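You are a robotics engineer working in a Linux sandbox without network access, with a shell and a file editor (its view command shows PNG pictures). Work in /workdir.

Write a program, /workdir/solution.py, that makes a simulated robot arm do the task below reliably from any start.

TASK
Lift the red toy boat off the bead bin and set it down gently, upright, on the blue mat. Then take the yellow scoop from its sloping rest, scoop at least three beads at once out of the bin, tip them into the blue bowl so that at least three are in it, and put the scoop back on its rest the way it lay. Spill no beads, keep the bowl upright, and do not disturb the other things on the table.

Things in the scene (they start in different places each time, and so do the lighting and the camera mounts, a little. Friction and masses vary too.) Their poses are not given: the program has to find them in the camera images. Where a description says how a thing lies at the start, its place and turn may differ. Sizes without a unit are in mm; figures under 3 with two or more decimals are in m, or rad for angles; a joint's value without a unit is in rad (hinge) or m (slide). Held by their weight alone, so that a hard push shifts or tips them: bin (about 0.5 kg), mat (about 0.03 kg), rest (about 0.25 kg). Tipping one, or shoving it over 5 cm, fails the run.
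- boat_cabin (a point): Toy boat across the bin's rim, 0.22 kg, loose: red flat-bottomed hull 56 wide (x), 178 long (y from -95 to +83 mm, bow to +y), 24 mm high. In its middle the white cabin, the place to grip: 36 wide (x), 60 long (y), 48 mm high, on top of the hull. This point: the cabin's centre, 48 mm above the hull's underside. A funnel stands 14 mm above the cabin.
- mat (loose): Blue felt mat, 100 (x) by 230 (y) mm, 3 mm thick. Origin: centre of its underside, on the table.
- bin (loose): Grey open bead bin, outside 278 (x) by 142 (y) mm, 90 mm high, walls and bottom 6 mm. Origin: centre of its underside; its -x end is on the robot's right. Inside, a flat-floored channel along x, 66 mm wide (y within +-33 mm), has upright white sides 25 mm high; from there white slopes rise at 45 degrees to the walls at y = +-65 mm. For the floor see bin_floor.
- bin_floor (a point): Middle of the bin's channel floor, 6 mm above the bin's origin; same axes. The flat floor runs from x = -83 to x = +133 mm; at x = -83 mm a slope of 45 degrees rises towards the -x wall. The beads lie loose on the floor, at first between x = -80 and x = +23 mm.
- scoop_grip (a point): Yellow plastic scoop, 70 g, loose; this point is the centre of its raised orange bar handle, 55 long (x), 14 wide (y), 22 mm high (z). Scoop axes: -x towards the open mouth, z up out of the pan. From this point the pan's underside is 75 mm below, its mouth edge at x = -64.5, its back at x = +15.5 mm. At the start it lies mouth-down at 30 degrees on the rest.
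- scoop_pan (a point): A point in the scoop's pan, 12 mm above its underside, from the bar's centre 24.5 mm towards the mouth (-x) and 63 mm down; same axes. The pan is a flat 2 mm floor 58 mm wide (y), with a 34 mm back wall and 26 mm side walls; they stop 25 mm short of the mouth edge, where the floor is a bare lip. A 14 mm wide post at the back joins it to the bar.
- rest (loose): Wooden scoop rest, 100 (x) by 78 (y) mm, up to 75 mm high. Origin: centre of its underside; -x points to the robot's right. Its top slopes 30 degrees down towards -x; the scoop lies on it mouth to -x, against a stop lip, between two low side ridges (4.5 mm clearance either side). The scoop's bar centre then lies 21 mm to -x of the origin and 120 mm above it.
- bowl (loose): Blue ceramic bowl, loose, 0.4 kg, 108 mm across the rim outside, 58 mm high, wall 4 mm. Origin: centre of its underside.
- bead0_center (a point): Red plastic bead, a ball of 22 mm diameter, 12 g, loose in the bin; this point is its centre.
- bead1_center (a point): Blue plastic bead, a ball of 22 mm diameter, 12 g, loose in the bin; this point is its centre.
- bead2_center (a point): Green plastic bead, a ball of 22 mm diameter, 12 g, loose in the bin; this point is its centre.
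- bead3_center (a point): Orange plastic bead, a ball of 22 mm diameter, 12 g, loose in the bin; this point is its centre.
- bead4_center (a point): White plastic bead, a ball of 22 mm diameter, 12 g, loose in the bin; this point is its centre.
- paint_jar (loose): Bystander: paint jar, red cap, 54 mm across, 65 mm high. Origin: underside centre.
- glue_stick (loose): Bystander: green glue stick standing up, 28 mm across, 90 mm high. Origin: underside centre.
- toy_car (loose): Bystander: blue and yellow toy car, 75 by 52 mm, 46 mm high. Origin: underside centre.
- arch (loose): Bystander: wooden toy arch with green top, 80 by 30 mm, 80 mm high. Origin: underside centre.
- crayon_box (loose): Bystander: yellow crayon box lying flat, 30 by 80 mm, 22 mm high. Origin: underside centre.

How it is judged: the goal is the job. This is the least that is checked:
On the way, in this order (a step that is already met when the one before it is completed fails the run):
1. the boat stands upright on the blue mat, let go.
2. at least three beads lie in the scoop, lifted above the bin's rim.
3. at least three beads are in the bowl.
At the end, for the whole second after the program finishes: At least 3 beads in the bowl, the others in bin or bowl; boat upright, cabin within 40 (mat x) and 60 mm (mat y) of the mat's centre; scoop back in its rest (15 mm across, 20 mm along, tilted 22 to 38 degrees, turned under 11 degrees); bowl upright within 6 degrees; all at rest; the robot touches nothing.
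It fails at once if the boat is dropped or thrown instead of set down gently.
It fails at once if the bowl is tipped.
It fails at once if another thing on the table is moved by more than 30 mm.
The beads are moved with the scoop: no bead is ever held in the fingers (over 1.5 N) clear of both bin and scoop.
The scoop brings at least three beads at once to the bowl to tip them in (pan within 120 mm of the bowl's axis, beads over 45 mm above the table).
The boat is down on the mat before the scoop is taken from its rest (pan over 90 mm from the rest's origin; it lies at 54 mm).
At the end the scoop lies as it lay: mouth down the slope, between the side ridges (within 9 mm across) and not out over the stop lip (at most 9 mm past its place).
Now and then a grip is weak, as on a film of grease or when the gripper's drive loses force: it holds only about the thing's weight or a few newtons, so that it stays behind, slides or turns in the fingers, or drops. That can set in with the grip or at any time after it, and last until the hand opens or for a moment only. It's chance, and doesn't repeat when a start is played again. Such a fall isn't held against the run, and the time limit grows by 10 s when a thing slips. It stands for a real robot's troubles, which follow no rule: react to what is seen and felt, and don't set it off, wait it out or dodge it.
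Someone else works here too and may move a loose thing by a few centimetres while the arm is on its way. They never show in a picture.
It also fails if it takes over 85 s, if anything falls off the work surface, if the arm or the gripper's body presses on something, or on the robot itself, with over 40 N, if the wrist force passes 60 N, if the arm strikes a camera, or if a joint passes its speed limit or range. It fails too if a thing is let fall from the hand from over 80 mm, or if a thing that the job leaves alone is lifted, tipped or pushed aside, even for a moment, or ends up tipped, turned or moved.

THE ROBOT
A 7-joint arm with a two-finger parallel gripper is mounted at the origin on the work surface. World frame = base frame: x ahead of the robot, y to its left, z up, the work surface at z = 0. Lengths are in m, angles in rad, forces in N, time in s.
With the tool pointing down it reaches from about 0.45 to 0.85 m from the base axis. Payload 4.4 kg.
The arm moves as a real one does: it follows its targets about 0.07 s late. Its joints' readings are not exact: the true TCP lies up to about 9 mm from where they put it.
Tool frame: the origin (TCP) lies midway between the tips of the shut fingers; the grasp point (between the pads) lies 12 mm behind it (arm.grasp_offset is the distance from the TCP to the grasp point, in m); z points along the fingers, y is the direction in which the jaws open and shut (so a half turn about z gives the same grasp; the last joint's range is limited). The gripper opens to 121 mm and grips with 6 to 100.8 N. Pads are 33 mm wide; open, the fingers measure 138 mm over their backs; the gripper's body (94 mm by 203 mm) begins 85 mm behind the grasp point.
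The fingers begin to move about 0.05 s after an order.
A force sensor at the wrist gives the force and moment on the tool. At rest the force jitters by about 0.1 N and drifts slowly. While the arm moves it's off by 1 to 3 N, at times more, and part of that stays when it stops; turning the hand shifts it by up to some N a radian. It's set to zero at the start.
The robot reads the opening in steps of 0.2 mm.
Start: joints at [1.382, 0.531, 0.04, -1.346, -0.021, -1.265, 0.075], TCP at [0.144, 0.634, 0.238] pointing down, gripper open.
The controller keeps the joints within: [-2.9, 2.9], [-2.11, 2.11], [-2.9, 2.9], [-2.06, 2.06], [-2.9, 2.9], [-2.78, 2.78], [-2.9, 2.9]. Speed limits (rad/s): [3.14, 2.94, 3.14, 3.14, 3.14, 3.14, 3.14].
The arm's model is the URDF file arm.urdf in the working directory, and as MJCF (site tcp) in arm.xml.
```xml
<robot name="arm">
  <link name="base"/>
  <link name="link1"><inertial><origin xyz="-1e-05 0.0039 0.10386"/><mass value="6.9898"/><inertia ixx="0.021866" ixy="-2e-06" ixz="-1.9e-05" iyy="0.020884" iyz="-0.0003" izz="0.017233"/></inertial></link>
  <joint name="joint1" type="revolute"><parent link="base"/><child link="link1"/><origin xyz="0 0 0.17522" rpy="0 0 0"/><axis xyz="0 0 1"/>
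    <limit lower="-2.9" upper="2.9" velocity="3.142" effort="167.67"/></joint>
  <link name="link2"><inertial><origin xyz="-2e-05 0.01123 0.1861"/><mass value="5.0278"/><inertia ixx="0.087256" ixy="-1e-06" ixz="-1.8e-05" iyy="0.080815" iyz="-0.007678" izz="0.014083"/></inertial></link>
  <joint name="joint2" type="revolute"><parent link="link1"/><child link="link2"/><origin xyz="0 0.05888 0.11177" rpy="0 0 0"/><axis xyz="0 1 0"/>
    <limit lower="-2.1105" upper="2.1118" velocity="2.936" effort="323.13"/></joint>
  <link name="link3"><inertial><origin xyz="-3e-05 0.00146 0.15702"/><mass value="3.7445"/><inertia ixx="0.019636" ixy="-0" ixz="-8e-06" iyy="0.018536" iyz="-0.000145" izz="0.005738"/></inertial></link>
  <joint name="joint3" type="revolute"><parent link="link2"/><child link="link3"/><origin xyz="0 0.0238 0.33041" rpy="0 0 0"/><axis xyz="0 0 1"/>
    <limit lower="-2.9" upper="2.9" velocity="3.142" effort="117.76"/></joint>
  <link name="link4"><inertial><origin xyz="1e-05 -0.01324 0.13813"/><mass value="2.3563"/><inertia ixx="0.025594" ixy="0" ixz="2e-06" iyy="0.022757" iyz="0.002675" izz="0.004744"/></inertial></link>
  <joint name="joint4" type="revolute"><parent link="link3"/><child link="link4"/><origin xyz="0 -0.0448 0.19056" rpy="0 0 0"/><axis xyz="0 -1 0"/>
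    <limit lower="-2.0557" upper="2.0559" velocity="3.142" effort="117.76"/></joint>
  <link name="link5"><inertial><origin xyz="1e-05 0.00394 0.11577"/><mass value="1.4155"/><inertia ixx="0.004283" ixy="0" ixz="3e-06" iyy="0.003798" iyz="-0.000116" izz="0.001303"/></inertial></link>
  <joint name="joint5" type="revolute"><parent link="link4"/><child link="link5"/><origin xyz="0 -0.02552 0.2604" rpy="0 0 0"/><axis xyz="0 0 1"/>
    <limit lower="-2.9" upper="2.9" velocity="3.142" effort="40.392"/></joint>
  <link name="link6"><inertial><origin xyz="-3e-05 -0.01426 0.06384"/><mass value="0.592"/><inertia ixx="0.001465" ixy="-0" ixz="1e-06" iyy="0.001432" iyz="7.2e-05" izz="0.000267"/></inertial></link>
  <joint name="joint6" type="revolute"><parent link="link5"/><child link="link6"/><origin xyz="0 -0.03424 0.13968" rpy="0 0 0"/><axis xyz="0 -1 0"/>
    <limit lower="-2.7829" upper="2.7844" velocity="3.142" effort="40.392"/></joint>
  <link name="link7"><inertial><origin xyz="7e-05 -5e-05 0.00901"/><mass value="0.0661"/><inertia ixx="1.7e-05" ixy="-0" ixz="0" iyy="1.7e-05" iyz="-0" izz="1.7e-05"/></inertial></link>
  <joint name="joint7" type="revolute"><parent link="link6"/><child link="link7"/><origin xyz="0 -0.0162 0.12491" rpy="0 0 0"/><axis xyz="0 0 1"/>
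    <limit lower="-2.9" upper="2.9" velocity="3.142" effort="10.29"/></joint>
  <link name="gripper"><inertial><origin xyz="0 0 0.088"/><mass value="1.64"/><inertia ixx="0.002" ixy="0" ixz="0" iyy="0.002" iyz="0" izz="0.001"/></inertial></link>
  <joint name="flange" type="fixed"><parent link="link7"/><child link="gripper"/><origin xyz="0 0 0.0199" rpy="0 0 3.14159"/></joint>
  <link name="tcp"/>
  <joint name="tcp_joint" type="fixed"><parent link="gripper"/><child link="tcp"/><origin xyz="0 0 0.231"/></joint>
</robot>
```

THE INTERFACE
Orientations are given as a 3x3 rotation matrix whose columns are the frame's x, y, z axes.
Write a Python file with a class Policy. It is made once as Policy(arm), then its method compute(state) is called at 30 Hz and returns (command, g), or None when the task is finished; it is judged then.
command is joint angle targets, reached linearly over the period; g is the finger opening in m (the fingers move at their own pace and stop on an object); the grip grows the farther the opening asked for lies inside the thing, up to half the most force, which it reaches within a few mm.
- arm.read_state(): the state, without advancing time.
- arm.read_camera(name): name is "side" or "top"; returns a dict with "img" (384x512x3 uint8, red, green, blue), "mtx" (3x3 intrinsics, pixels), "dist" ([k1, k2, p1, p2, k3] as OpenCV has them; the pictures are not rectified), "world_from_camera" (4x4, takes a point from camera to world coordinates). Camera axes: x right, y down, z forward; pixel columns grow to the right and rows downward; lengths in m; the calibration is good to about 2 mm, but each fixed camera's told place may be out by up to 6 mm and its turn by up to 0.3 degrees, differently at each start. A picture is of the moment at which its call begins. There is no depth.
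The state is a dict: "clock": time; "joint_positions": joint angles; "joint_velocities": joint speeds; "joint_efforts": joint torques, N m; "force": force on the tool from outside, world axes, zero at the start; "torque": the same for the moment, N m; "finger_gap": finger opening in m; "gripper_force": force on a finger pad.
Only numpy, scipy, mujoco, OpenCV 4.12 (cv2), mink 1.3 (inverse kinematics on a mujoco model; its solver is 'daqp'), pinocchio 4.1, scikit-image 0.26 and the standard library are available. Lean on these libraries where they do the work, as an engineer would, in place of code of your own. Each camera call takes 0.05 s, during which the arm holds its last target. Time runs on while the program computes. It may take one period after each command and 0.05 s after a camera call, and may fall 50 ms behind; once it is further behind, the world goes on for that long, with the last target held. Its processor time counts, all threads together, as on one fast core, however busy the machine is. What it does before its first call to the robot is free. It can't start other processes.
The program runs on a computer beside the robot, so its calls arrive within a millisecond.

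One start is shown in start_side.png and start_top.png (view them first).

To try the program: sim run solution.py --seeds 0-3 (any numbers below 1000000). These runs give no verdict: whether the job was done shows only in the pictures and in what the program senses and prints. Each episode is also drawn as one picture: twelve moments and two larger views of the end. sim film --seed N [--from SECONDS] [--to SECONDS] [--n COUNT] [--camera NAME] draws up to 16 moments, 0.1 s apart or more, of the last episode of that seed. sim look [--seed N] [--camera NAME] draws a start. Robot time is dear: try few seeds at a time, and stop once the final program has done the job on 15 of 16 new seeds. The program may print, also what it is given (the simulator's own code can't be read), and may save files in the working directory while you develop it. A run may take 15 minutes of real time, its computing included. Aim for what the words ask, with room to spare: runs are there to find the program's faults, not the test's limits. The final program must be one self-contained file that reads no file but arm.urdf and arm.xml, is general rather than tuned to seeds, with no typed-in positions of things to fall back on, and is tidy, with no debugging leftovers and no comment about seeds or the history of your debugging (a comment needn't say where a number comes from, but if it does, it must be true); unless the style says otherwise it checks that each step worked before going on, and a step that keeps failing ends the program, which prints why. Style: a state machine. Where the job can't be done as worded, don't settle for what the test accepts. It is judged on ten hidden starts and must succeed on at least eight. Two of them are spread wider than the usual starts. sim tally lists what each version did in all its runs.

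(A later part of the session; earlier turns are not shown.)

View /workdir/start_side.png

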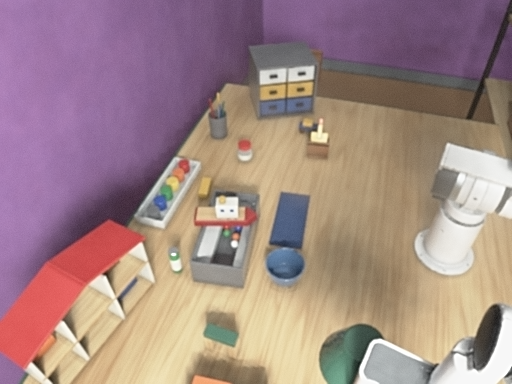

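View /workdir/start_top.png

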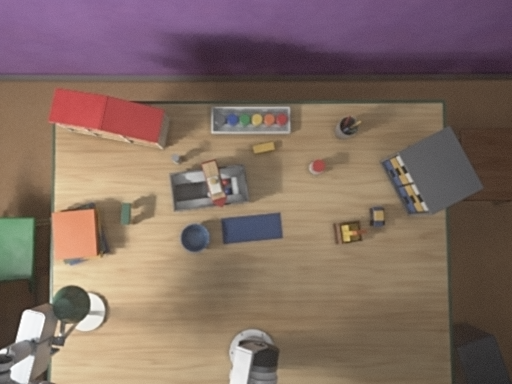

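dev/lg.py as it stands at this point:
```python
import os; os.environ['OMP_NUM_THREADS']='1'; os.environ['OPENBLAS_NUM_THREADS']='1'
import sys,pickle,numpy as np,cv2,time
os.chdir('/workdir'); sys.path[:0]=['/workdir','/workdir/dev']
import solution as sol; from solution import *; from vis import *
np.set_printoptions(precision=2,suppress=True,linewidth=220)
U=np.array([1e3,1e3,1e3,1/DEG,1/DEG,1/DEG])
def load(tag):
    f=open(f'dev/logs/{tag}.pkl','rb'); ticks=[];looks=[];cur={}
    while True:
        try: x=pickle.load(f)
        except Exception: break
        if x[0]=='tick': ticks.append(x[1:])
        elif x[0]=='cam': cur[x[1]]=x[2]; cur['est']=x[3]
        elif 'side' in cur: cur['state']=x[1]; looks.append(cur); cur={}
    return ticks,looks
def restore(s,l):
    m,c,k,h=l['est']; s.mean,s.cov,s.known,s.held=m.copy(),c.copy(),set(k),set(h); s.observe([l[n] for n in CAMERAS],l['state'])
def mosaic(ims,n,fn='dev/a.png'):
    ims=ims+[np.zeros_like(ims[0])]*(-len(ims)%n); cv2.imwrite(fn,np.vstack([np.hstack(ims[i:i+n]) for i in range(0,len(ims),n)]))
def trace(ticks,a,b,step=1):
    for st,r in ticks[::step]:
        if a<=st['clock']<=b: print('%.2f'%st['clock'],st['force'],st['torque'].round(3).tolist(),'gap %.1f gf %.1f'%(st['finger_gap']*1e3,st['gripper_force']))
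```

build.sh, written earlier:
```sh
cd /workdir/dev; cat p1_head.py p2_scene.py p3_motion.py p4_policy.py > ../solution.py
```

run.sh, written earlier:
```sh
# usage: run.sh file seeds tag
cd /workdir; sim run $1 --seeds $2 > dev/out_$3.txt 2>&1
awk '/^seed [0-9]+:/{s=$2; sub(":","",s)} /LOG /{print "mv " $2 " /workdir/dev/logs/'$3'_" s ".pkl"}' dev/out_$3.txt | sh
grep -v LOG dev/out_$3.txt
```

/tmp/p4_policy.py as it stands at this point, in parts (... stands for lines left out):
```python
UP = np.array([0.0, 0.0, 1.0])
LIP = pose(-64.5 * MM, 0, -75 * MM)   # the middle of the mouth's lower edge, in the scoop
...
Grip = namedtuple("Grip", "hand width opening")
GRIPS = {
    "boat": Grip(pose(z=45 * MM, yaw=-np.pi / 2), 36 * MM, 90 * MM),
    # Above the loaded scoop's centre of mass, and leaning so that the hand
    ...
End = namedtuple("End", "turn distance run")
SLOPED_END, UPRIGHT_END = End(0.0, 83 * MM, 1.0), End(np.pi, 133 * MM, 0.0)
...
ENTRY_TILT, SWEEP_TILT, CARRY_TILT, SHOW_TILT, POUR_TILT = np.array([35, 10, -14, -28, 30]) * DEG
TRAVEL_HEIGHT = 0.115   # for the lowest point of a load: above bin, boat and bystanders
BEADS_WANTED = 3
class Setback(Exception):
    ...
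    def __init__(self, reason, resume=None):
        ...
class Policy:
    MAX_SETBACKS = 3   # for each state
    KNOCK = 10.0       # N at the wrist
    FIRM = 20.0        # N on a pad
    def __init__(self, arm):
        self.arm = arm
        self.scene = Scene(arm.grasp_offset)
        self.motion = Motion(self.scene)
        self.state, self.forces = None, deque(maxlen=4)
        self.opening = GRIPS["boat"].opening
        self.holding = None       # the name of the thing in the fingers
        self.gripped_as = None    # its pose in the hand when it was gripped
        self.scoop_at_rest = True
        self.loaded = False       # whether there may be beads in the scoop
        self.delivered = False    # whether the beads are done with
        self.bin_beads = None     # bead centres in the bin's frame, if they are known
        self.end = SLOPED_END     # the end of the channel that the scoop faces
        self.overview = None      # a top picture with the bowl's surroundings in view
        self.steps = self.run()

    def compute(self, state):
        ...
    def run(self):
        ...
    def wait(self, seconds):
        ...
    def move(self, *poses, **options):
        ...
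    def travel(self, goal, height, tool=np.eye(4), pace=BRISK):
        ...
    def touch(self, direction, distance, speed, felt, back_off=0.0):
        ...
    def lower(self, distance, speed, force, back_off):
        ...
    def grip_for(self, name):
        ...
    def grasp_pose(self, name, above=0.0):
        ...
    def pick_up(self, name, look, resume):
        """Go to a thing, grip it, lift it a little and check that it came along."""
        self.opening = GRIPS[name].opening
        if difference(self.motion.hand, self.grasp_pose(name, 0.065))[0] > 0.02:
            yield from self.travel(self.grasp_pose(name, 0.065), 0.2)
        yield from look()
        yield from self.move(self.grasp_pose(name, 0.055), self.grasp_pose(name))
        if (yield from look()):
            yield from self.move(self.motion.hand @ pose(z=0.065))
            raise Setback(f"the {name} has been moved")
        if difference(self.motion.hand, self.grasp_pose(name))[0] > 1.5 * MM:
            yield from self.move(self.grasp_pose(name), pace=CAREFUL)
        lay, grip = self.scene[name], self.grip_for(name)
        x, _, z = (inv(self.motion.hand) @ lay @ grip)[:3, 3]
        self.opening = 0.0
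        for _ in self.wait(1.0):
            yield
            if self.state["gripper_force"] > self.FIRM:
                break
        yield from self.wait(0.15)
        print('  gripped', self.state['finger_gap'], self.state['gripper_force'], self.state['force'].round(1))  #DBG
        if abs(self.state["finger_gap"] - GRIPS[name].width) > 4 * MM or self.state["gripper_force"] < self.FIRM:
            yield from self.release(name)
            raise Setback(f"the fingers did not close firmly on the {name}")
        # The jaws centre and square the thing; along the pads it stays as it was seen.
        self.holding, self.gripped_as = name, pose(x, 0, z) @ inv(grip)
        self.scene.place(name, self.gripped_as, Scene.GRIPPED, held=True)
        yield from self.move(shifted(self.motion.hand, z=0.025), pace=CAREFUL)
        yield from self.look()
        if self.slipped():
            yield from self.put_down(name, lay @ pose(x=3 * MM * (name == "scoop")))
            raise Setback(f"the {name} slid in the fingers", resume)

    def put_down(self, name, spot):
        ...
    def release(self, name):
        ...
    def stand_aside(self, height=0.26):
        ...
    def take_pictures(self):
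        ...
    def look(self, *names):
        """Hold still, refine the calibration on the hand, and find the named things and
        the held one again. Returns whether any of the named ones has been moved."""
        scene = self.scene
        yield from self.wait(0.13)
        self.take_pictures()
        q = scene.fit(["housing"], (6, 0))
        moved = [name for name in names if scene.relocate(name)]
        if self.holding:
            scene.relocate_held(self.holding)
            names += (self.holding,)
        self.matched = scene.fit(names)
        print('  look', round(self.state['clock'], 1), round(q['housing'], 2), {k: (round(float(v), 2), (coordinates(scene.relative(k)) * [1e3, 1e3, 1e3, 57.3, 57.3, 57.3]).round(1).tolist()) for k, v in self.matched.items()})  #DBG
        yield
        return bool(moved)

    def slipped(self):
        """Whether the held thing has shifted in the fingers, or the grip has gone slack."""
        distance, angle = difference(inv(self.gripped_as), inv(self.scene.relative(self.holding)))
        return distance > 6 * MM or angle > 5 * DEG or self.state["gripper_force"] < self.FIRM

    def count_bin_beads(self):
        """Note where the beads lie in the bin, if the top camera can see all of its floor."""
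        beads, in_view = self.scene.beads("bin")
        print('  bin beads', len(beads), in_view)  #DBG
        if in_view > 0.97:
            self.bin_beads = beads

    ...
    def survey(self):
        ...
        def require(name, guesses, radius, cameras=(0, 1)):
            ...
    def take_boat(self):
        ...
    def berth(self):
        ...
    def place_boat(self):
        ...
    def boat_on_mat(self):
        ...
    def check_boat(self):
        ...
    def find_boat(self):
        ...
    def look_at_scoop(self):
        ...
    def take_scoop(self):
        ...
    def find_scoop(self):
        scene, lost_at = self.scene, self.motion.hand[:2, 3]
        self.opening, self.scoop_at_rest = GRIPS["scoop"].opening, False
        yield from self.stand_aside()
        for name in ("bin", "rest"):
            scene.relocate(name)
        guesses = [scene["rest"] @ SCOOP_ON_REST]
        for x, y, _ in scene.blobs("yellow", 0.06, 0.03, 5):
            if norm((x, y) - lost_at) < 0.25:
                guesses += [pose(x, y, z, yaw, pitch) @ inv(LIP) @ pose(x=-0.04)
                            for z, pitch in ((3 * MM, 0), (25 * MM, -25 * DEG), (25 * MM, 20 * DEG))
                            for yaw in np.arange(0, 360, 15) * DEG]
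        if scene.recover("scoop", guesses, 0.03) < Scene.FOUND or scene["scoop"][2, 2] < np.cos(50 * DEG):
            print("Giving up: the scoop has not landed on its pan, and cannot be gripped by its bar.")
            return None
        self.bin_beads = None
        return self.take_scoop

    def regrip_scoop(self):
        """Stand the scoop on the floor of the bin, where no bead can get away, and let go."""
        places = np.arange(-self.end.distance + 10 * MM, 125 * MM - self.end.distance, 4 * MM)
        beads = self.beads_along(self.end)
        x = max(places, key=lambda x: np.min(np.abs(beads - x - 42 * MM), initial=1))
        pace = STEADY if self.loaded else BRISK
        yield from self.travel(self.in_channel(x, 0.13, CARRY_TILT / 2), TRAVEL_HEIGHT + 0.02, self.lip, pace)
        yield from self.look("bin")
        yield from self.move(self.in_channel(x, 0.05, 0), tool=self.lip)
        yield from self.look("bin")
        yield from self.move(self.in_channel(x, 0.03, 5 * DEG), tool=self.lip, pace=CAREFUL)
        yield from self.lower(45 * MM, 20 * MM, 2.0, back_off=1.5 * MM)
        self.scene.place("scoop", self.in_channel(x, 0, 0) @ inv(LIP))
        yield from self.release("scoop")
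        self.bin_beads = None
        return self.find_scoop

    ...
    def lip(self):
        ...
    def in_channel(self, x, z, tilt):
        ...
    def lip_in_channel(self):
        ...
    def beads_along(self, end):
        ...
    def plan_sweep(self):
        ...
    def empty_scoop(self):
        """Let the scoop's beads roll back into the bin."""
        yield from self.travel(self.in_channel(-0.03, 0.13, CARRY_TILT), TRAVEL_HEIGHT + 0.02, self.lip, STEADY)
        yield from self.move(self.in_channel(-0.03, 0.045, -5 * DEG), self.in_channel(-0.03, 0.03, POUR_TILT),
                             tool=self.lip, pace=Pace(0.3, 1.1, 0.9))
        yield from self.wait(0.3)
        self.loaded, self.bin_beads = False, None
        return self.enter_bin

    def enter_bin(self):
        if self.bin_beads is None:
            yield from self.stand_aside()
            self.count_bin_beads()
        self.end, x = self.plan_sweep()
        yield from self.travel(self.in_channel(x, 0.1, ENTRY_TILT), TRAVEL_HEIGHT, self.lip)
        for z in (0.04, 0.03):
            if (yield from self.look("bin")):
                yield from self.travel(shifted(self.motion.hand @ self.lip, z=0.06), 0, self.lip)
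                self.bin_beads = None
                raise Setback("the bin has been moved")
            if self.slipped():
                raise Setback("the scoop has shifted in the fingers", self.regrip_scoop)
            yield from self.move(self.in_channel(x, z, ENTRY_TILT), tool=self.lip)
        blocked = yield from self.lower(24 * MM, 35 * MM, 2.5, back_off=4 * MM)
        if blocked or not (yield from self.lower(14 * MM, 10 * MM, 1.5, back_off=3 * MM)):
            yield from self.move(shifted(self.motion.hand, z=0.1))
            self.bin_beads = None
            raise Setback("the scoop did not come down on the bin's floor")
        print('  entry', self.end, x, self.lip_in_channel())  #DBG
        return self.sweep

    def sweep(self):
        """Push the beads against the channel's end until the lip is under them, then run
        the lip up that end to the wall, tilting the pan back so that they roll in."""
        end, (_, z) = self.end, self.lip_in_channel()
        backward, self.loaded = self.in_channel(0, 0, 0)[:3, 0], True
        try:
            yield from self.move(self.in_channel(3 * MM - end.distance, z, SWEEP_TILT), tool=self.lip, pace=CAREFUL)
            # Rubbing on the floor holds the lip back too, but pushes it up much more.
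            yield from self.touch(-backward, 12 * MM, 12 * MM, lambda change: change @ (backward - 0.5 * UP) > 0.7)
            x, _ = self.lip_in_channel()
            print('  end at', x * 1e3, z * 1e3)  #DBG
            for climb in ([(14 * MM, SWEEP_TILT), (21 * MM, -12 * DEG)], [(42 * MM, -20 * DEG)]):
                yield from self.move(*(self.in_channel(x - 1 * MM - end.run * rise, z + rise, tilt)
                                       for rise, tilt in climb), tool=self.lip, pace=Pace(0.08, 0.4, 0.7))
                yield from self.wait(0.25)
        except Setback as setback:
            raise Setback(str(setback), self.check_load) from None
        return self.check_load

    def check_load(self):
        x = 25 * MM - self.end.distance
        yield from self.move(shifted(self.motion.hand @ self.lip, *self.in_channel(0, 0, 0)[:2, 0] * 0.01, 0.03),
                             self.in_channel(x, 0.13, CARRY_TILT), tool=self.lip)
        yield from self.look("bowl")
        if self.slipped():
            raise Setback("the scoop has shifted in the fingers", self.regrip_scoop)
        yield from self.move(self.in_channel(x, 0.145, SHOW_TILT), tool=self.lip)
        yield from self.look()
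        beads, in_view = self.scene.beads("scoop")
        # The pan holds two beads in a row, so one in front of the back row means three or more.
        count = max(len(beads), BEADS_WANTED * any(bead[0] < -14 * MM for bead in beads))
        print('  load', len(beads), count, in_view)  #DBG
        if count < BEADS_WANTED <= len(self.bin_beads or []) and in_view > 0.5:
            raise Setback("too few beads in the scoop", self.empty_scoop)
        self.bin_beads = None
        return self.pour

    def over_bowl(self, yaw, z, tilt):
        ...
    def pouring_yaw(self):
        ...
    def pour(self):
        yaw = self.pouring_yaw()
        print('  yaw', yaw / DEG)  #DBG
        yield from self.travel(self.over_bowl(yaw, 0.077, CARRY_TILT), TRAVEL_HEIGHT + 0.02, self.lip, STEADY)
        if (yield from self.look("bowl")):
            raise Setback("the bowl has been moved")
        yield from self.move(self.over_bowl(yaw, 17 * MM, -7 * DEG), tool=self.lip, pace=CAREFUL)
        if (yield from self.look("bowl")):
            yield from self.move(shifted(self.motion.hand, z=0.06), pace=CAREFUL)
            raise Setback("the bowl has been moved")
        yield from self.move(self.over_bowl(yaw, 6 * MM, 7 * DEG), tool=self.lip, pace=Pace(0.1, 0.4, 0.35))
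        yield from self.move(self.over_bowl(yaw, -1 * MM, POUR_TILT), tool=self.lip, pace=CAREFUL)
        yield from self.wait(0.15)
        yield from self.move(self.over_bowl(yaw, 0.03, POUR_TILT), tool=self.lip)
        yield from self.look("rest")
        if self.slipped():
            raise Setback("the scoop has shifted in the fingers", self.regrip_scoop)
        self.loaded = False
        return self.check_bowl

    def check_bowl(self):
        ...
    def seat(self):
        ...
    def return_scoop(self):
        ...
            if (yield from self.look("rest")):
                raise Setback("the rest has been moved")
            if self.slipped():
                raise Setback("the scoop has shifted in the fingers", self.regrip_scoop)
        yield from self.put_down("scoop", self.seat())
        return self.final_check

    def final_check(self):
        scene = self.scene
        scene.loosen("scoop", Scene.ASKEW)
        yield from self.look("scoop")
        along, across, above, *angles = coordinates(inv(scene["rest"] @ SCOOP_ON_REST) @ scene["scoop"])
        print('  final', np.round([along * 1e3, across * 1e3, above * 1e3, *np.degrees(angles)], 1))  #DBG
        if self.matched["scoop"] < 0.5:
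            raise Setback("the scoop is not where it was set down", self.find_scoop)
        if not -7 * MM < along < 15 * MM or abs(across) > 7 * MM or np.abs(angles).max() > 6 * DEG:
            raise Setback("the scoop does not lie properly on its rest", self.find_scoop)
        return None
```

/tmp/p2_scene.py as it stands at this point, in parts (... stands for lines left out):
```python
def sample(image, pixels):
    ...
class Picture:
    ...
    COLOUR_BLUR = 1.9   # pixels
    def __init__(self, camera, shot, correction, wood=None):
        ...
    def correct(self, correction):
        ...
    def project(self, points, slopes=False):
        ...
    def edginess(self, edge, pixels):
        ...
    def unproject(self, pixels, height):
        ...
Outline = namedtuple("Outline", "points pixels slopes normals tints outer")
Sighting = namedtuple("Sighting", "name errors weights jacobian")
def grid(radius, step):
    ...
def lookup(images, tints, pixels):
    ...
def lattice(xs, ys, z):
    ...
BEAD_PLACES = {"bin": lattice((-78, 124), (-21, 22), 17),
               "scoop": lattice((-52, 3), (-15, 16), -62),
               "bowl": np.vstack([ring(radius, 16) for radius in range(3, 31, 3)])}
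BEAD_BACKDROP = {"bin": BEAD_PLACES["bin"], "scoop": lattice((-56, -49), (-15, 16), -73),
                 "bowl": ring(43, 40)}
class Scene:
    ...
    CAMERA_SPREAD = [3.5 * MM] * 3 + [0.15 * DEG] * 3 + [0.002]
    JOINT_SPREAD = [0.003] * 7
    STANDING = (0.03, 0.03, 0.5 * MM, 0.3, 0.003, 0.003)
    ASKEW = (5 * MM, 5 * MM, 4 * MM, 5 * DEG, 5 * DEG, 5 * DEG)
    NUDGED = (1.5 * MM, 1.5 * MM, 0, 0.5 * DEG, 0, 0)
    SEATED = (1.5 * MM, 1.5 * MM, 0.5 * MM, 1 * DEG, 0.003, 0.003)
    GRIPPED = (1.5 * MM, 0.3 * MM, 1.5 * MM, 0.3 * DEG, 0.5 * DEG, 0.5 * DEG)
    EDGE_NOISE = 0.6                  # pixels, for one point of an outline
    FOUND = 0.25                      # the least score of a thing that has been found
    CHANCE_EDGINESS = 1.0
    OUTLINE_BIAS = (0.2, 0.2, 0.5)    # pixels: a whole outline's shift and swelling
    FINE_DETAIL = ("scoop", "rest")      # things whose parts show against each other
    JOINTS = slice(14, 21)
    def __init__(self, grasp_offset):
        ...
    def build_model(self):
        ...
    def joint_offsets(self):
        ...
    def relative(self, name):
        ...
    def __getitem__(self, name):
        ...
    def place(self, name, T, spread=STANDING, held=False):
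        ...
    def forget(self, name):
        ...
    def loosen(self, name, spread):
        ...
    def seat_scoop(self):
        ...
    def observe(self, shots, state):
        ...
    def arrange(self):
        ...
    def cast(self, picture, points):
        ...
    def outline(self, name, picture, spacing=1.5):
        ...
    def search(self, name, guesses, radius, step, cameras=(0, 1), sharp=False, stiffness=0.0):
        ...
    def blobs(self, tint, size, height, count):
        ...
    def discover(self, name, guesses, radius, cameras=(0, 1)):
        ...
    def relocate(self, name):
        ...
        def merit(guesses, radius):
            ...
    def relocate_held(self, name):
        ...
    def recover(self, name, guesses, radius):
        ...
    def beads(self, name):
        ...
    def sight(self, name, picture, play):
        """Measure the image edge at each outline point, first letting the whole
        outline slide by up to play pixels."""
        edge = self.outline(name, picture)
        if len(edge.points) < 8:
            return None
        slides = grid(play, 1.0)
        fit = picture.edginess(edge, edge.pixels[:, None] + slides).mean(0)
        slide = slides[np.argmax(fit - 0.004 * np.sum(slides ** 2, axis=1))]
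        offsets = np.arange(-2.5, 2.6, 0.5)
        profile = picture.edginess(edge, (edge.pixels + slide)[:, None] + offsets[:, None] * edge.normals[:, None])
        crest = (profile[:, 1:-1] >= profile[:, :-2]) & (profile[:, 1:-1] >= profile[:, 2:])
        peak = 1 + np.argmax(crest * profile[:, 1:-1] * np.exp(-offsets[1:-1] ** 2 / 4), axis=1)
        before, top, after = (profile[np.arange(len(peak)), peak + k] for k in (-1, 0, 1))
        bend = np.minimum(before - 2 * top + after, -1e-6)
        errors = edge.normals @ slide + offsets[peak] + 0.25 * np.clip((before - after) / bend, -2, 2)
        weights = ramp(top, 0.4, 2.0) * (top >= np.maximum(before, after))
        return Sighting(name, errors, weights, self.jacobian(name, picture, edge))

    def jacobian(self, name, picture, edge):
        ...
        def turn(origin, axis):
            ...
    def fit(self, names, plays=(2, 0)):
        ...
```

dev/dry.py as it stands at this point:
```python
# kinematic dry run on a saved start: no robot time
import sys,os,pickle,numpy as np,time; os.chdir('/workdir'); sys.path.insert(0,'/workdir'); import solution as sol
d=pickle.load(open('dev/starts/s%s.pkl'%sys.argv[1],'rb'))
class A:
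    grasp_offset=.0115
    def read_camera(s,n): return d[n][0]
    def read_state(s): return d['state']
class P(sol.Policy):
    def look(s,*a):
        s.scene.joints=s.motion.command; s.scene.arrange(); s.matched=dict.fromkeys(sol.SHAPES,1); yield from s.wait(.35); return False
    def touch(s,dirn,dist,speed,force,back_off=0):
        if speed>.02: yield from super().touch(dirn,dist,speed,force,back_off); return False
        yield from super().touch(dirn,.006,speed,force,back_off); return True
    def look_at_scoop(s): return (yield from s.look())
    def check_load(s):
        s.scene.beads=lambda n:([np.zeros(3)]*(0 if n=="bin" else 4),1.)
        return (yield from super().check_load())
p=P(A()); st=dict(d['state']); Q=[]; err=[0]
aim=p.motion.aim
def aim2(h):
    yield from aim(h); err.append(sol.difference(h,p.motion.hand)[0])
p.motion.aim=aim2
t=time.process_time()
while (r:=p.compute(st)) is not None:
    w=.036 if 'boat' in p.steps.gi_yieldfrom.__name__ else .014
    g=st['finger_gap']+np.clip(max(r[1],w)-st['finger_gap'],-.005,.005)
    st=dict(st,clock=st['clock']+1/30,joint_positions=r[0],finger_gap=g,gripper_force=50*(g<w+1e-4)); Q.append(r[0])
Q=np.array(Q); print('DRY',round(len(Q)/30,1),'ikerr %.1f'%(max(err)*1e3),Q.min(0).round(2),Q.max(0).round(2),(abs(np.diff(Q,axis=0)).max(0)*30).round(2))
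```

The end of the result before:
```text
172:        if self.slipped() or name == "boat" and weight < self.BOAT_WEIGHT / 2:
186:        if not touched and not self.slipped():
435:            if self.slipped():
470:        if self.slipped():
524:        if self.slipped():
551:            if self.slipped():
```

```bash
cd /workdir/dev; cat > ed.py <<'E'
def sub(fn,a,b,n=1):
    s=open(fn).read(); assert s.count(a)>=1,(fn,a); assert n is None or s.count(a)==n,(s.count(a),a); open(fn,'w').write(s.replace(a,b))
S='p2_scene.py'; P='p4_policy.py'; M='p3_motion.py'; H='p1_head.py'
E
python - <<'E'
from ed import *
sub(P,'''    def count_bin_beads(self):''','''    def check_scoop_grip(self):
        if self.slipped():
            raise Setback("the scoop has slipped in the fingers", self.regrip_scoop)

    def count_bin_beads(self):''')
sub(P,'''            if self.slipped():
                raise Setback("the scoop has shifted in the fingers", self.regrip_scoop)
''','''            self.check_scoop_grip()
''',2)
sub(P,'''        if self.slipped():
            raise Setback("the scoop has shifted in the fingers", self.regrip_scoop)
''','''        self.check_scoop_grip()
''',2)
sub(P,'''            return None
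        return self.take_boat
''','''            return None
        return self.check_boat if self.boat_on_mat() else self.take_boat
''')
sub(P,'''        self.bin_beads = None
        return self.take_scoop
''','''        self.bin_beads = None
        return self.final_check if self.delivered and self.scoop_seated() else self.take_scoop
''')
sub(P,'''        pace = STEADY if self.loaded else BRISK
        yield from self.travel(self.in_channel(x, 0.13, CARRY_TILT / 2), TRAVEL_HEIGHT + 0.02, self.lip, pace)
        yield from self.look("bin")
        yield from self.move(self.in_channel(x, 0.05, 0), tool=self.lip)
        yield from self.look("bin")
''','''        lip = apply(inv(self.scene["bin"]) @ self.motion.hand, self.lip[:3, 3])
        if abs(lip[0]) > 0.135 or abs(lip[1]) > 0.01:
            yield from self.travel(self.in_channel(x, 0.13, CARRY_TILT), TRAVEL_HEIGHT + 0.02, self.lip, STEADY)
            yield from self.look("bin")
        yield from self.move(self.in_channel(x, 0.055, CARRY_TILT), tool=self.lip)
        yield from self.look("bin")
''')
sub(P,'''        self.loaded, self.bin_beads = False, None
        return self.enter_bin
''','''        self.loaded, self.bin_beads = False, None
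        return self.check_bowl if self.poured else self.enter_bin
''')
sub(P,'''            x, _ = self.lip_in_channel()
''','''            if self.slipped():
                yield from self.release("scoop")
                raise Setback("the grip on the scoop has gone slack", self.find_scoop)
            x, _ = self.lip_in_channel()
''')
sub(P,'raise Setback(str(setback), self.check_load) from None','raise Setback(str(setback), setback.resume or self.check_load) from None')
sub(P,'if count < BEADS_WANTED <= len(self.bin_beads or []) and in_view > 0.5:','if count < BEADS_WANTED and in_view > 0.5:')
sub(P,'''            raise Setback("the bowl has been moved")
        yield from self.move(self.over_bowl(yaw, 17 * MM''','''            raise Setback("the bowl has been moved")
        self.check_scoop_grip()
        yield from self.move(self.over_bowl(yaw, 17 * MM''')
sub(P,'''            raise Setback("the bowl has been moved")
        yield from self.move(self.over_bowl(yaw, 6 * MM''','''            raise Setback("the bowl has been moved")
        self.check_scoop_grip()
        self.poured = True
        yield from self.move(self.over_bowl(yaw, 6 * MM''')
sub(P,'''    def final_check(self):
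        scene = self.scene
        scene.loosen("scoop", Scene.ASKEW)
        yield from self.look("scoop")
        along, across, above, *angles = coordinates(inv(scene["rest"] @ SCOOP_ON_REST) @ scene["scoop"])
        print('  final', np.round([along * 1e3, across * 1e3, above * 1e3, *np.degrees(angles)], 1))  #DBG
        if self.matched["scoop"] < 0.5:
            raise Setback("the scoop is not where it was set down", self.find_scoop)
        if not -7 * MM < along < 15 * MM or abs(across) > 7 * MM or np.abs(angles).max() > 6 * DEG:
''','''    def scoop_seated(self):
        along, across, above, *angles = coordinates(inv(self.scene["rest"] @ SCOOP_ON_REST) @ self.scene["scoop"])
        print('  final', np.round([along * 1e3, across * 1e3, above * 1e3, *np.degrees(angles)], 1))  #DBG
        return (-7 * MM < along < 15 * MM and abs(across) < 7 * MM and abs(above) < 8 * MM
                and np.abs(angles).max() < 6 * DEG)

    def final_check(self):
        self.scene.loosen("scoop", Scene.ASKEW)
        yield from self.look("scoop")
        if self.matched["scoop"] < 0.5:
            raise Setback("the scoop is not where it was set down", self.find_scoop)
        if not self.scoop_seated():
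''')
sub(P,'''        q = scene.fit(["housing"], (6, 0))
''','''        scene.fit(["housing"], (6, 0))
''')
sub(P,"round(q['housing'], 2), ","")
E
sh build.sh; python dry.py 1 | tail -5; grep -h final out_c.txt out_d.txt | grep '\['
```

```text
14.17 take_boat
  gripped 0.036 50 [0. 0. 0.]
18.2 s, take_boat: the boat slid in the fingers as it was lifted
Giving up: take_boat keeps failing.
DRY 18.2 ikerr 0.0 [ 0.14  0.17 -0.04 -1.69 -0.02 -1.29  0.04] [ 1.41  0.6   0.04 -1.35  0.02 -1.    0.08] [1.47 0.98 0.1  0.92 0.05 0.63 0.07]
      final [-1.8  0.7  0.1  1.4 -1.1 -0.9]
      final [ 4.5  2.2  2.9  4.5  0.3 -1.3]
      final [ 1.8  0.9  2.6 -0.6 -0.8 -0.7]
      final [ 1.6 11.8 -7.  -8.4 -1.5 -6.3]
      final [ 0.6  0.  -1.5  1.3 -0.7 -0.4]
      final [-1.6 -0.5 -2.7  2.2 -1.5  0.4]
      final [ 3.8  0.6  2.4 -0.3  3.1 -0.5]
      final [ 0.6 -0.4 -1.7 -0.2  0.1 -0.2]
      final [ 0.2 -1.8 -1.6  0.4 -0.4  1.6]
      final [ 2.8  2.4  3.6  1.1 -0.5 -0.4]
      final [ 1.7  0.3  2.6  2.1 -1.3 -0.1]
      final [-0.2 -0.9 -1.3  1.1 -0.4  1. ]
      final [-1.6 -0.2 -1.2 -1.2 -2.3  0.9]
```

```bash
cd /workdir/dev; python - <<'E'
from ed import *
sub(P,'''                yield from self.release("scoop")
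                raise Setback("the grip on''','''                self.scene.forget("scoop")
                yield from self.release("scoop")
                raise Setback("the grip on''')
sub('dry.py',"gripper_force=50*(g<w+1e-4))","gripper_force=50*(g<w+1e-4),force=np.array([0,0,-2.2*(p.holding=='boat')]))")
E
sh build.sh; python dry.py 1 | tail -2
cat > slip.py <<'E'
# development wrapper: loosens the fingers at chosen moments to exercise the recoveries
import importlib.util,sys
spec=importlib.util.spec_from_file_location('rec','/workdir/dev/rec.py'); rec=importlib.util.module_from_spec(spec); spec.loader.exec_module(rec)
class Policy(rec.Base):
    def __init__(s,arm):
        super().__init__(arm); s.ev=eval(open('/workdir/dev/scenario.txt').read()); s.t0=None; s.left=0
    def compute(s,st):
        r=super().compute(st)
        if r is None: return r
        if s.ev and not s.left:
            name,delay,ticks,extra=s.ev[0]
            if s.steps.gi_yieldfrom.__name__==name and s.t0 is None: s.t0=st['clock']
            if s.t0 is not None and st['clock']>=s.t0+delay and s.holding:
                s.left=ticks; s.g=rec.sol.GRIPS[s.holding].width+extra*1e-3; s.ev.pop(0); s.t0=None; print('EMULATE',name,round(st['clock'],2),s.motion.hand[:3,3].round(3))
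        if s.left:
            s.left-=1
            if s.holding: return r[0],s.g
        return r
E
cat > show.sh <<'E'
grep -v 'bead \|reloc.*False\|  look\|gripped\|options\|printed\|LOG\|  touch\|  entry\|end at\|  yaw' /workdir/dev/out_$1.txt | cut -c1-220
E
echo "[('place_boat',1.1,9,5),('check_load',0.5,2,1.0)]" > scenario.txt; sh run.sh dev/slip.py 16 e >/dev/null; sh show.sh e
```

```text
  final [ 4.  0.  0. -0.  0. -0.]
DRY 40.6 ikerr 0.0 [-0.65  0.17 -0.39 -2.03 -0.7  -1.32 -2.35] [ 1.41  0.72  0.04 -1.35  0.42 -0.62  0.08] [1.62 0.98 0.95 1.03 0.89 0.86 1.94]
seed 16: ran (27.52 s, 3.18 s of it while the program computed)
  peaks (forces smoothed over 0.04 s; joint_speed as a share of its limit): {'wrist_N': 4.86, 'joint_speed': 0.49}; upsets: ['mat was moved 20 mm at 2.0 s']
    0.0 survey
    2.6 take_boat
    5.42 place_boat
    EMULATE place_boat 6.52 [0.422 0.141 0.158]
    7.0 s, place_boat: the boat slipped out of the fingers
    7.05 find_boat
        recover boat 16.52278823852539 [ 4.071e+02  1.410e+02  6.900e+00 -1.790e+02 -4.000e-01  2.000e-01]
    8.55 check_boat
        reloc mat 0.72 -1.8 25.5 [0.02 0.  ] True
      bin beads 5 0.6529411764705882
    11.35 take_scoop
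        reloc held scoop 1.1 11.3 [0.028 0.   ] True
    16.9 s, take_scoop: the scoop slid in the fingers as it was lifted
    16.89 take_scoop
    22.1 s, take_scoop: the scoop slid in the fingers as it was lifted
    22.08 take_scoop
        reloc scoop 0.41 3.3 11.5 [0.02 0.  ] True
        reloc scoop 0.4 6.2 8.6 [0.004 0.   ] True
    24.2 s, take_scoop: the scoop has been moved
    24.2 take_scoop
        reloc scoop 0.35 6.7 9.1 [0.004 0.105] True
        reloc scoop 0.39 6.3 9.3 [0.004 0.   ] True
    26.2 s, take_scoop: the scoop has been moved
    Giving up: take_scoop keeps failing.
seed 16 drawn, picture: /workdir/pics/film_31_16.png
1 run
```

```bash
cd /workdir/dev; grep -v 'bead ' out_e.txt | sed -n '20,$p' | cut -c1-250; cat > t15.py <<'E'
from lg import *
tag=sys.argv[1]; a,b=map(float,sys.argv[2:4]); name=sys.argv[4]; names=sys.argv[4:]
T,L=load(tag); s=Scene(.0115); s.observe([L[0][n] for n in CAMERAS],L[0]['state']); ims=[]
for l in L[1:]:
    t=l['state']['clock']
    if a<=t<=b:
        restore(s,l); s.fit(['housing'],(6,0))
        for c in (0,1):
            im=overlay(s,name,c,h=40,S=3,names=[n for n in names if n in s.known]); cv2.putText(im,'%.1f'%t,(2,14),0,.5,(255,255,255)); ims.append(im)
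mosaic(ims,6)
E
python t15.py e_16 10 27 scoop; python -c "
from lg import *
T,L=load('e_16'); trace(T,12.8,22,3)"
```

View /workdir/dev/a.png

```text
        recover boat 16.52278823852539 [ 4.071e+02  1.410e+02  6.900e+00 -1.790e+02 -4.000e-01  2.000e-01]
    8.55 check_boat
        reloc boat 0.57 17.4 17.4 [0.002 0.   ] False
        reloc mat 0.72 -1.8 25.5 [0.02 0.  ] True
        reloc bin 0.66 20.9 21.2 [0.004 0.   ] False
      look 11.0 {'boat': (0.91, [407.0, 143.4, 7.1, -179.1, -0.4, -0.0]), 'mat': (0.97, [415.3, 145.6, 0.3, 2.3, -0.0, 0.1]), 'bin': (0.87, [557.2, 55.4, -0.2, 87.1, -0.1, 0.0])}
      bin beads 5 0.6529411764705882
    11.35 take_scoop
        reloc scoop 0.49 14.9 14.9 [0. 0.] False
      look 11.5 {'scoop': (0.77, [541.5, 268.7, 120.1, 101.8, -30.2, 0.1])}
        reloc scoop 0.48 14.8 10.0 [0. 0.] False
      look 12.6 {'scoop': (0.76, [541.4, 268.9, 120.1, 101.9, -30.1, -0.1])}
      gripped 0.013794 50.31126916408539 [-0.2  0.9 -0.4]
        reloc held scoop 1.1 11.3 [0.028 0.   ] True
      look 13.9 {'scoop': (0.79, [0.7, 0.3, -21.6, 0.3, -16.6, 0.2])}
    16.9 s, take_scoop: the scoop slid in the fingers as it was lifted
    16.89 take_scoop
        reloc scoop 0.49 15.0 10.2 [0.002 0.   ] False
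      look 17.0 {'scoop': (0.8, [539.7, 268.6, 120.1, 102.8, -30.1, -0.1])}
        reloc scoop 0.48 14.6 10.2 [0. 0.] False
      look 18.0 {'scoop': (0.78, [539.2, 268.5, 120.1, 102.1, -30.0, -0.2])}
      gripped 0.013794 50.296563506126404 [-0.4  0.   0.4]
        reloc held scoop 13.8 14.9 [0.004 0.087] False
      look 19.4 {'scoop': (0.85, [13.0, 0.1, 4.9, 0.1, -14.9, 0.8])}
      touch 21.38 21.5 [-0.8 -1.1  3.3]
    22.1 s, take_scoop: the scoop slid in the fingers as it was lifted
    22.08 take_scoop
        reloc scoop 0.41 3.3 11.5 [0.02 0.  ] True
      look 22.2 {'scoop': (0.74, [540.8, 247.6, 120.1, 102.0, -29.9, -0.2])}
        reloc scoop 0.4 6.2 8.6 [0.004 0.   ] True
      look 23.4 {'scoop': (0.56, [541.3, 248.3, 120.1, 103.8, -29.9, -0.1])}
    24.2 s, take_scoop: the scoop has been moved
    24.2 take_scoop
        reloc scoop 0.35 6.7 9.1 [0.004 0.105] True
      look 24.3 {'scoop': (0.67, [539.9, 247.2, 120.0, 101.5, -29.9, -0.1])}
        reloc scoop 0.39 6.3 9.3 [0.004 0.   ] True
      look 25.4 {'scoop': (0.56, [541.3, 248.3, 119.9, 103.7, -30.0, 0.0])}
    26.2 s, take_scoop: the scoop has been moved
    Giving up: take_scoop keeps failing.
seed 16 drawn, picture: /workdir/pics/film_31_16.png
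1 run
12.86 [ 0.05  0.01 -0.04] [-0.436, -0.103, 0.002] gap 55.4 gf 0.0
12.96 [ 0.04  0.1  -0.02] [-0.439, -0.096, 0.003] gap 43.3 gf 0.0
13.06 [ 0.17  0.15 -0.22] [-0.441, -0.089, -0.003] gap 27.3 gf 0.0
13.16 [-0.47  0.69 -1.15] [-0.211, 0.041, -0.01] gap 13.8 gf 50.3
13.26 [-0.16  0.86 -0.4 ] [-0.254, 0.008, -0.014] gap 13.8 gf 50.3
13.36 [-0.07  0.22 -0.76] [-0.413, -0.062, -0.012] gap 13.8 gf 21.2
13.46 [ 0.33  0.37 -1.27] [-0.449, -0.153, -0.022] gap 14.0 gf 1.9
13.56 [ 0.44 -0.05 -0.91] [-0.445, -0.164, -0.021] gap 14.0 gf 1.7
13.66 [-0.16  0.39  0.49] [-0.462, 0.0, 0.012] gap 14.0 gf 1.7
13.76 [ 0.24 -0.08  1.11] [-0.431, -0.022, 0.018] gap 14.0 gf 1.7
13.86 [-0.15  0.01  0.49] [-0.423, -0.028, 0.013] gap 14.0 gf 1.7
14.26 [-0.02 -0.11 -0.03] [-0.499, -0.066, 0.006] gap 14.0 gf 1.7
14.36 [-0.27  0.02  0.2 ] [-0.475, -0.066, 0.001] gap 14.0 gf 1.7
14.46 [-0.04  0.06  0.01] [-0.468, -0.074, -0.009] gap 14.0 gf 1.7
14.56 [ 0.18 -0.03 -0.05] [-0.462, -0.093, -0.007] gap 14.0 gf 1.7
14.66 [-0.1  -0.01  0.19] [-0.419, -0.06, -0.005] gap 14.0 gf 1.7
14.76 [-0.02 -0.16  0.13] [-0.444, -0.052, -0.0] gap 14.0 gf 1.7
14.86 [-0.17  0.01  0.2 ] [-0.448, -0.066, 0.002] gap 14.0 gf 1.7
14.96 [-0.09 -0.24  0.24] [-0.435, -0.054, -0.006] gap 14.0 gf 1.7
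15.06 [0.04 0.03 0.35] [-0.441, -0.082, -0.018] gap 14.0 gf 1.7
15.16 [-0.15 -0.13  0.41] [-0.442, -0.072, -0.022] gap 14.0 gf 1.7
15.26 [-0.   -0.08  0.29] [-0.443, -0.083, -0.024] gap 14.0 gf 1.7
15.36 [0.04 0.02 0.31] [-0.433, -0.08, -0.024] gap 14.0 gf 1.7
15.46 [-0.04 -0.03  0.1 ] [-0.436, -0.086, -0.015] gap 14.0 gf 1.7
15.56 [ 0.   -0.11  0.26] [-0.427, -0.091, -0.03] gap 14.0 gf 1.7
15.66 [-0.03  0.    0.55] [-0.423, -0.105, -0.022] gap 14.0 gf 1.7
15.76 [-0.02  0.03  0.47] [-0.432, -0.116, -0.026] gap 14.0 gf 1.7
15.86 [0.16 0.28 0.33] [-0.423, -0.112, -0.04] gap 14.0 gf 1.7
15.96 [ 0.2  -0.14  0.15] [-0.433, -0.119, -0.022] gap 14.0 gf 1.7
16.06 [0.22 0.04 0.13] [-0.428, -0.126, -0.036] gap 14.0 gf 1.7
16.16 [0.27 0.43 0.44] [-0.423, -0.133, -0.042] gap 14.0 gf 1.7
16.26 [ 0.23 -0.    0.04] [-0.424, -0.132, -0.032] gap 14.0 gf 1.7
16.36 [ 0.19 -0.05 -0.06] [-0.441, -0.096, 0.002] gap 21.8 gf 0.0
16.46 [ 0.2  -0.05  0.  ] [-0.429, -0.105, 0.003] gap 37.3 gf 0.0
16.56 [ 0.78  0.06 -1.78] [-0.48, -0.192, -0.011] gap 43.1 gf 0.0
16.66 [-0.22  0.68 -3.62] [-0.444, -0.059, 0.017] gap 43.8 gf 0.0
16.76 [ 0.39 -0.5   0.46] [-0.446, -0.095, -0.008] gap 44.0 gf 0.0
16.86 [ 0.65 -1.27  4.02] [-0.425, -0.119, -0.004] gap 44.0 gf 0.0
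16.96 [ 0.12 -0.19  0.37] [-0.437, -0.098, -0.007] gap 44.5 gf 0.0
17.24 [ 0.27  0.23 -0.19] [-0.442, -0.107, 0.006] gap 55.9 gf 0.0
17.34 [0.08 0.32 1.02] [-0.389, -0.068, 0.001] gap 55.9 gf 0.0
17.44 [ 0.49  0.21 -0.09] [-0.484, -0.142, 0.003] gap 55.9 gf 0.0
17.54 [-0.23  0.02  1.26] [-0.442, -0.063, 0.019] gap 55.9 gf 0.0
17.64 [0.67 0.14 0.84] [-0.423, -0.116, 0.004] gap 55.9 gf 0.0
17.74 [ 0.8   0.41 -0.74] [-0.433, -0.112, -0.007] gap 55.9 gf 0.0
17.84 [ 0.23  0.61 -1.85] [-0.441, -0.089, 0.015] gap 55.9 gf 0.0
17.94 [ 0.04 -0.01 -1.39] [-0.453, -0.078, 0.006] gap 55.9 gf 0.0
18.04 [-0.2  -0.03  0.04] [-0.43, -0.083, 0.013] gap 55.9 gf 0.0
18.32 [ 0.05 -0.12 -0.03] [-0.428, -0.098, 0.002] gap 55.4 gf 0.0
18.42 [ 0.11  0.15 -0.01] [-0.437, -0.089, 0.004] gap 43.3 gf 0.0
18.52 [0.2  0.23 0.04] [-0.445, -0.099, 0.008] gap 27.3 gf 0.0
18.62 [ 0.45 -0.03  1.29] [-0.368, -0.073, -0.033] gap 13.8 gf 50.3
18.72 [-0.38  0.06  0.29] [-0.424, 0.03, -0.005] gap 13.8 gf 50.3
18.82 [ 0.15 -0.15  0.26] [-0.501, -0.169, -0.048] gap 13.8 gf 29.0
18.92 [-0.03  0.1  -1.68] [-0.497, -0.117, 0.006] gap 13.8 gf 24.5
19.02 [ 0.06 -0.28 -2.18] [-0.526, -0.107, 0.001] gap 13.8 gf 24.4
19.12 [-0.05  0.05 -0.09] [-0.483, -0.103, 0.009] gap 13.8 gf 24.4
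19.22 [ 0.29 -0.4   0.24] [-0.47, -0.112, -0.004] gap 13.8 gf 24.4
19.32 [ 0.31  0.16 -0.27] [-0.485, -0.116, 0.019] gap 13.8 gf 24.4
19.68 [ 0.18  0.01 -0.67] [-0.49, -0.122, -0.006] gap 13.8 gf 24.4
19.78 [ 0.27  0.1  -0.84] [-0.507, -0.122, 0.002] gap 13.8 gf 24.4
19.88 [ 0.33  0.09 -0.5 ] [-0.48, -0.109, 0.007] gap 13.8 gf 24.4
19.98 [ 0.41  0.16 -0.62] [-0.487, -0.138, -0.004] gap 13.8 gf 24.4
20.08 [ 0.23  0.1  -0.66] [-0.496, -0.099, -0.005] gap 13.8 gf 24.4
20.18 [ 0.27  0.11 -0.65] [-0.508, -0.124, -0.004] gap 13.8 gf 24.4
20.28 [ 0.23  0.14 -0.84] [-0.483, -0.12, 0.011] gap 13.8 gf 24.4
20.38 [ 0.01  0.11 -0.68] [-0.495, -0.116, -0.003] gap 13.8 gf 24.4
20.48 [ 0.23 -0.03 -0.7 ] [-0.515, -0.113, -0.001] gap 13.8 gf 24.4
20.58 [ 0.33 -0.21 -0.44] [-0.501, -0.13, -0.007] gap 13.8 gf 24.4
20.68 [ 0.14 -0.18 -0.67] [-0.507, -0.125, -0.012] gap 13.8 gf 24.4
20.78 [ 0.25  0.2  -0.68] [-0.494, -0.111, -0.002] gap 13.8 gf 24.4
20.88 [ 0.17 -0.08 -0.79] [-0.5, -0.111, 0.005] gap 13.8 gf 24.4
20.98 [ 0.14 -0.21 -0.75] [-0.497, -0.121, 0.003] gap 13.8 gf 24.4
21.08 [ 0.02  0.3  -0.74] [-0.515, -0.126, 0.004] gap 13.8 gf 24.4
21.18 [-0.05  0.4  -0.35] [-0.496, -0.119, -0.006] gap 13.8 gf 24.4
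21.28 [-0.07  0.25 -0.31] [-0.491, -0.118, 0.0] gap 13.8 gf 24.4
21.38 [-0.49 -1.04  2.57] [-0.436, -0.001, 0.027] gap 13.8 gf 24.4
21.48 [-0.2   0.1  -0.13] [-0.462, -0.07, 0.014] gap 14.5 gf 0.1
21.58 [0.13 0.14 0.11] [-0.435, -0.109, -0.005] gap 26.6 gf 0.0
21.68 [0.14 0.12 0.08] [-0.44, -0.108, 0.003] gap 40.7 gf 0.0
21.78 [ 0.41  0.95 -2.68] [-0.421, -0.096, 0.006] gap 43.6 gf 0.0
21.88 [-0.72  1.81 -2.31] [-0.442, -0.061, 0.008] gap 44.0 gf 0.0
21.98 [-0.6  -0.86  1.61] [-0.436, -0.084, 0.012] gap 44.0 gf 0.0
```

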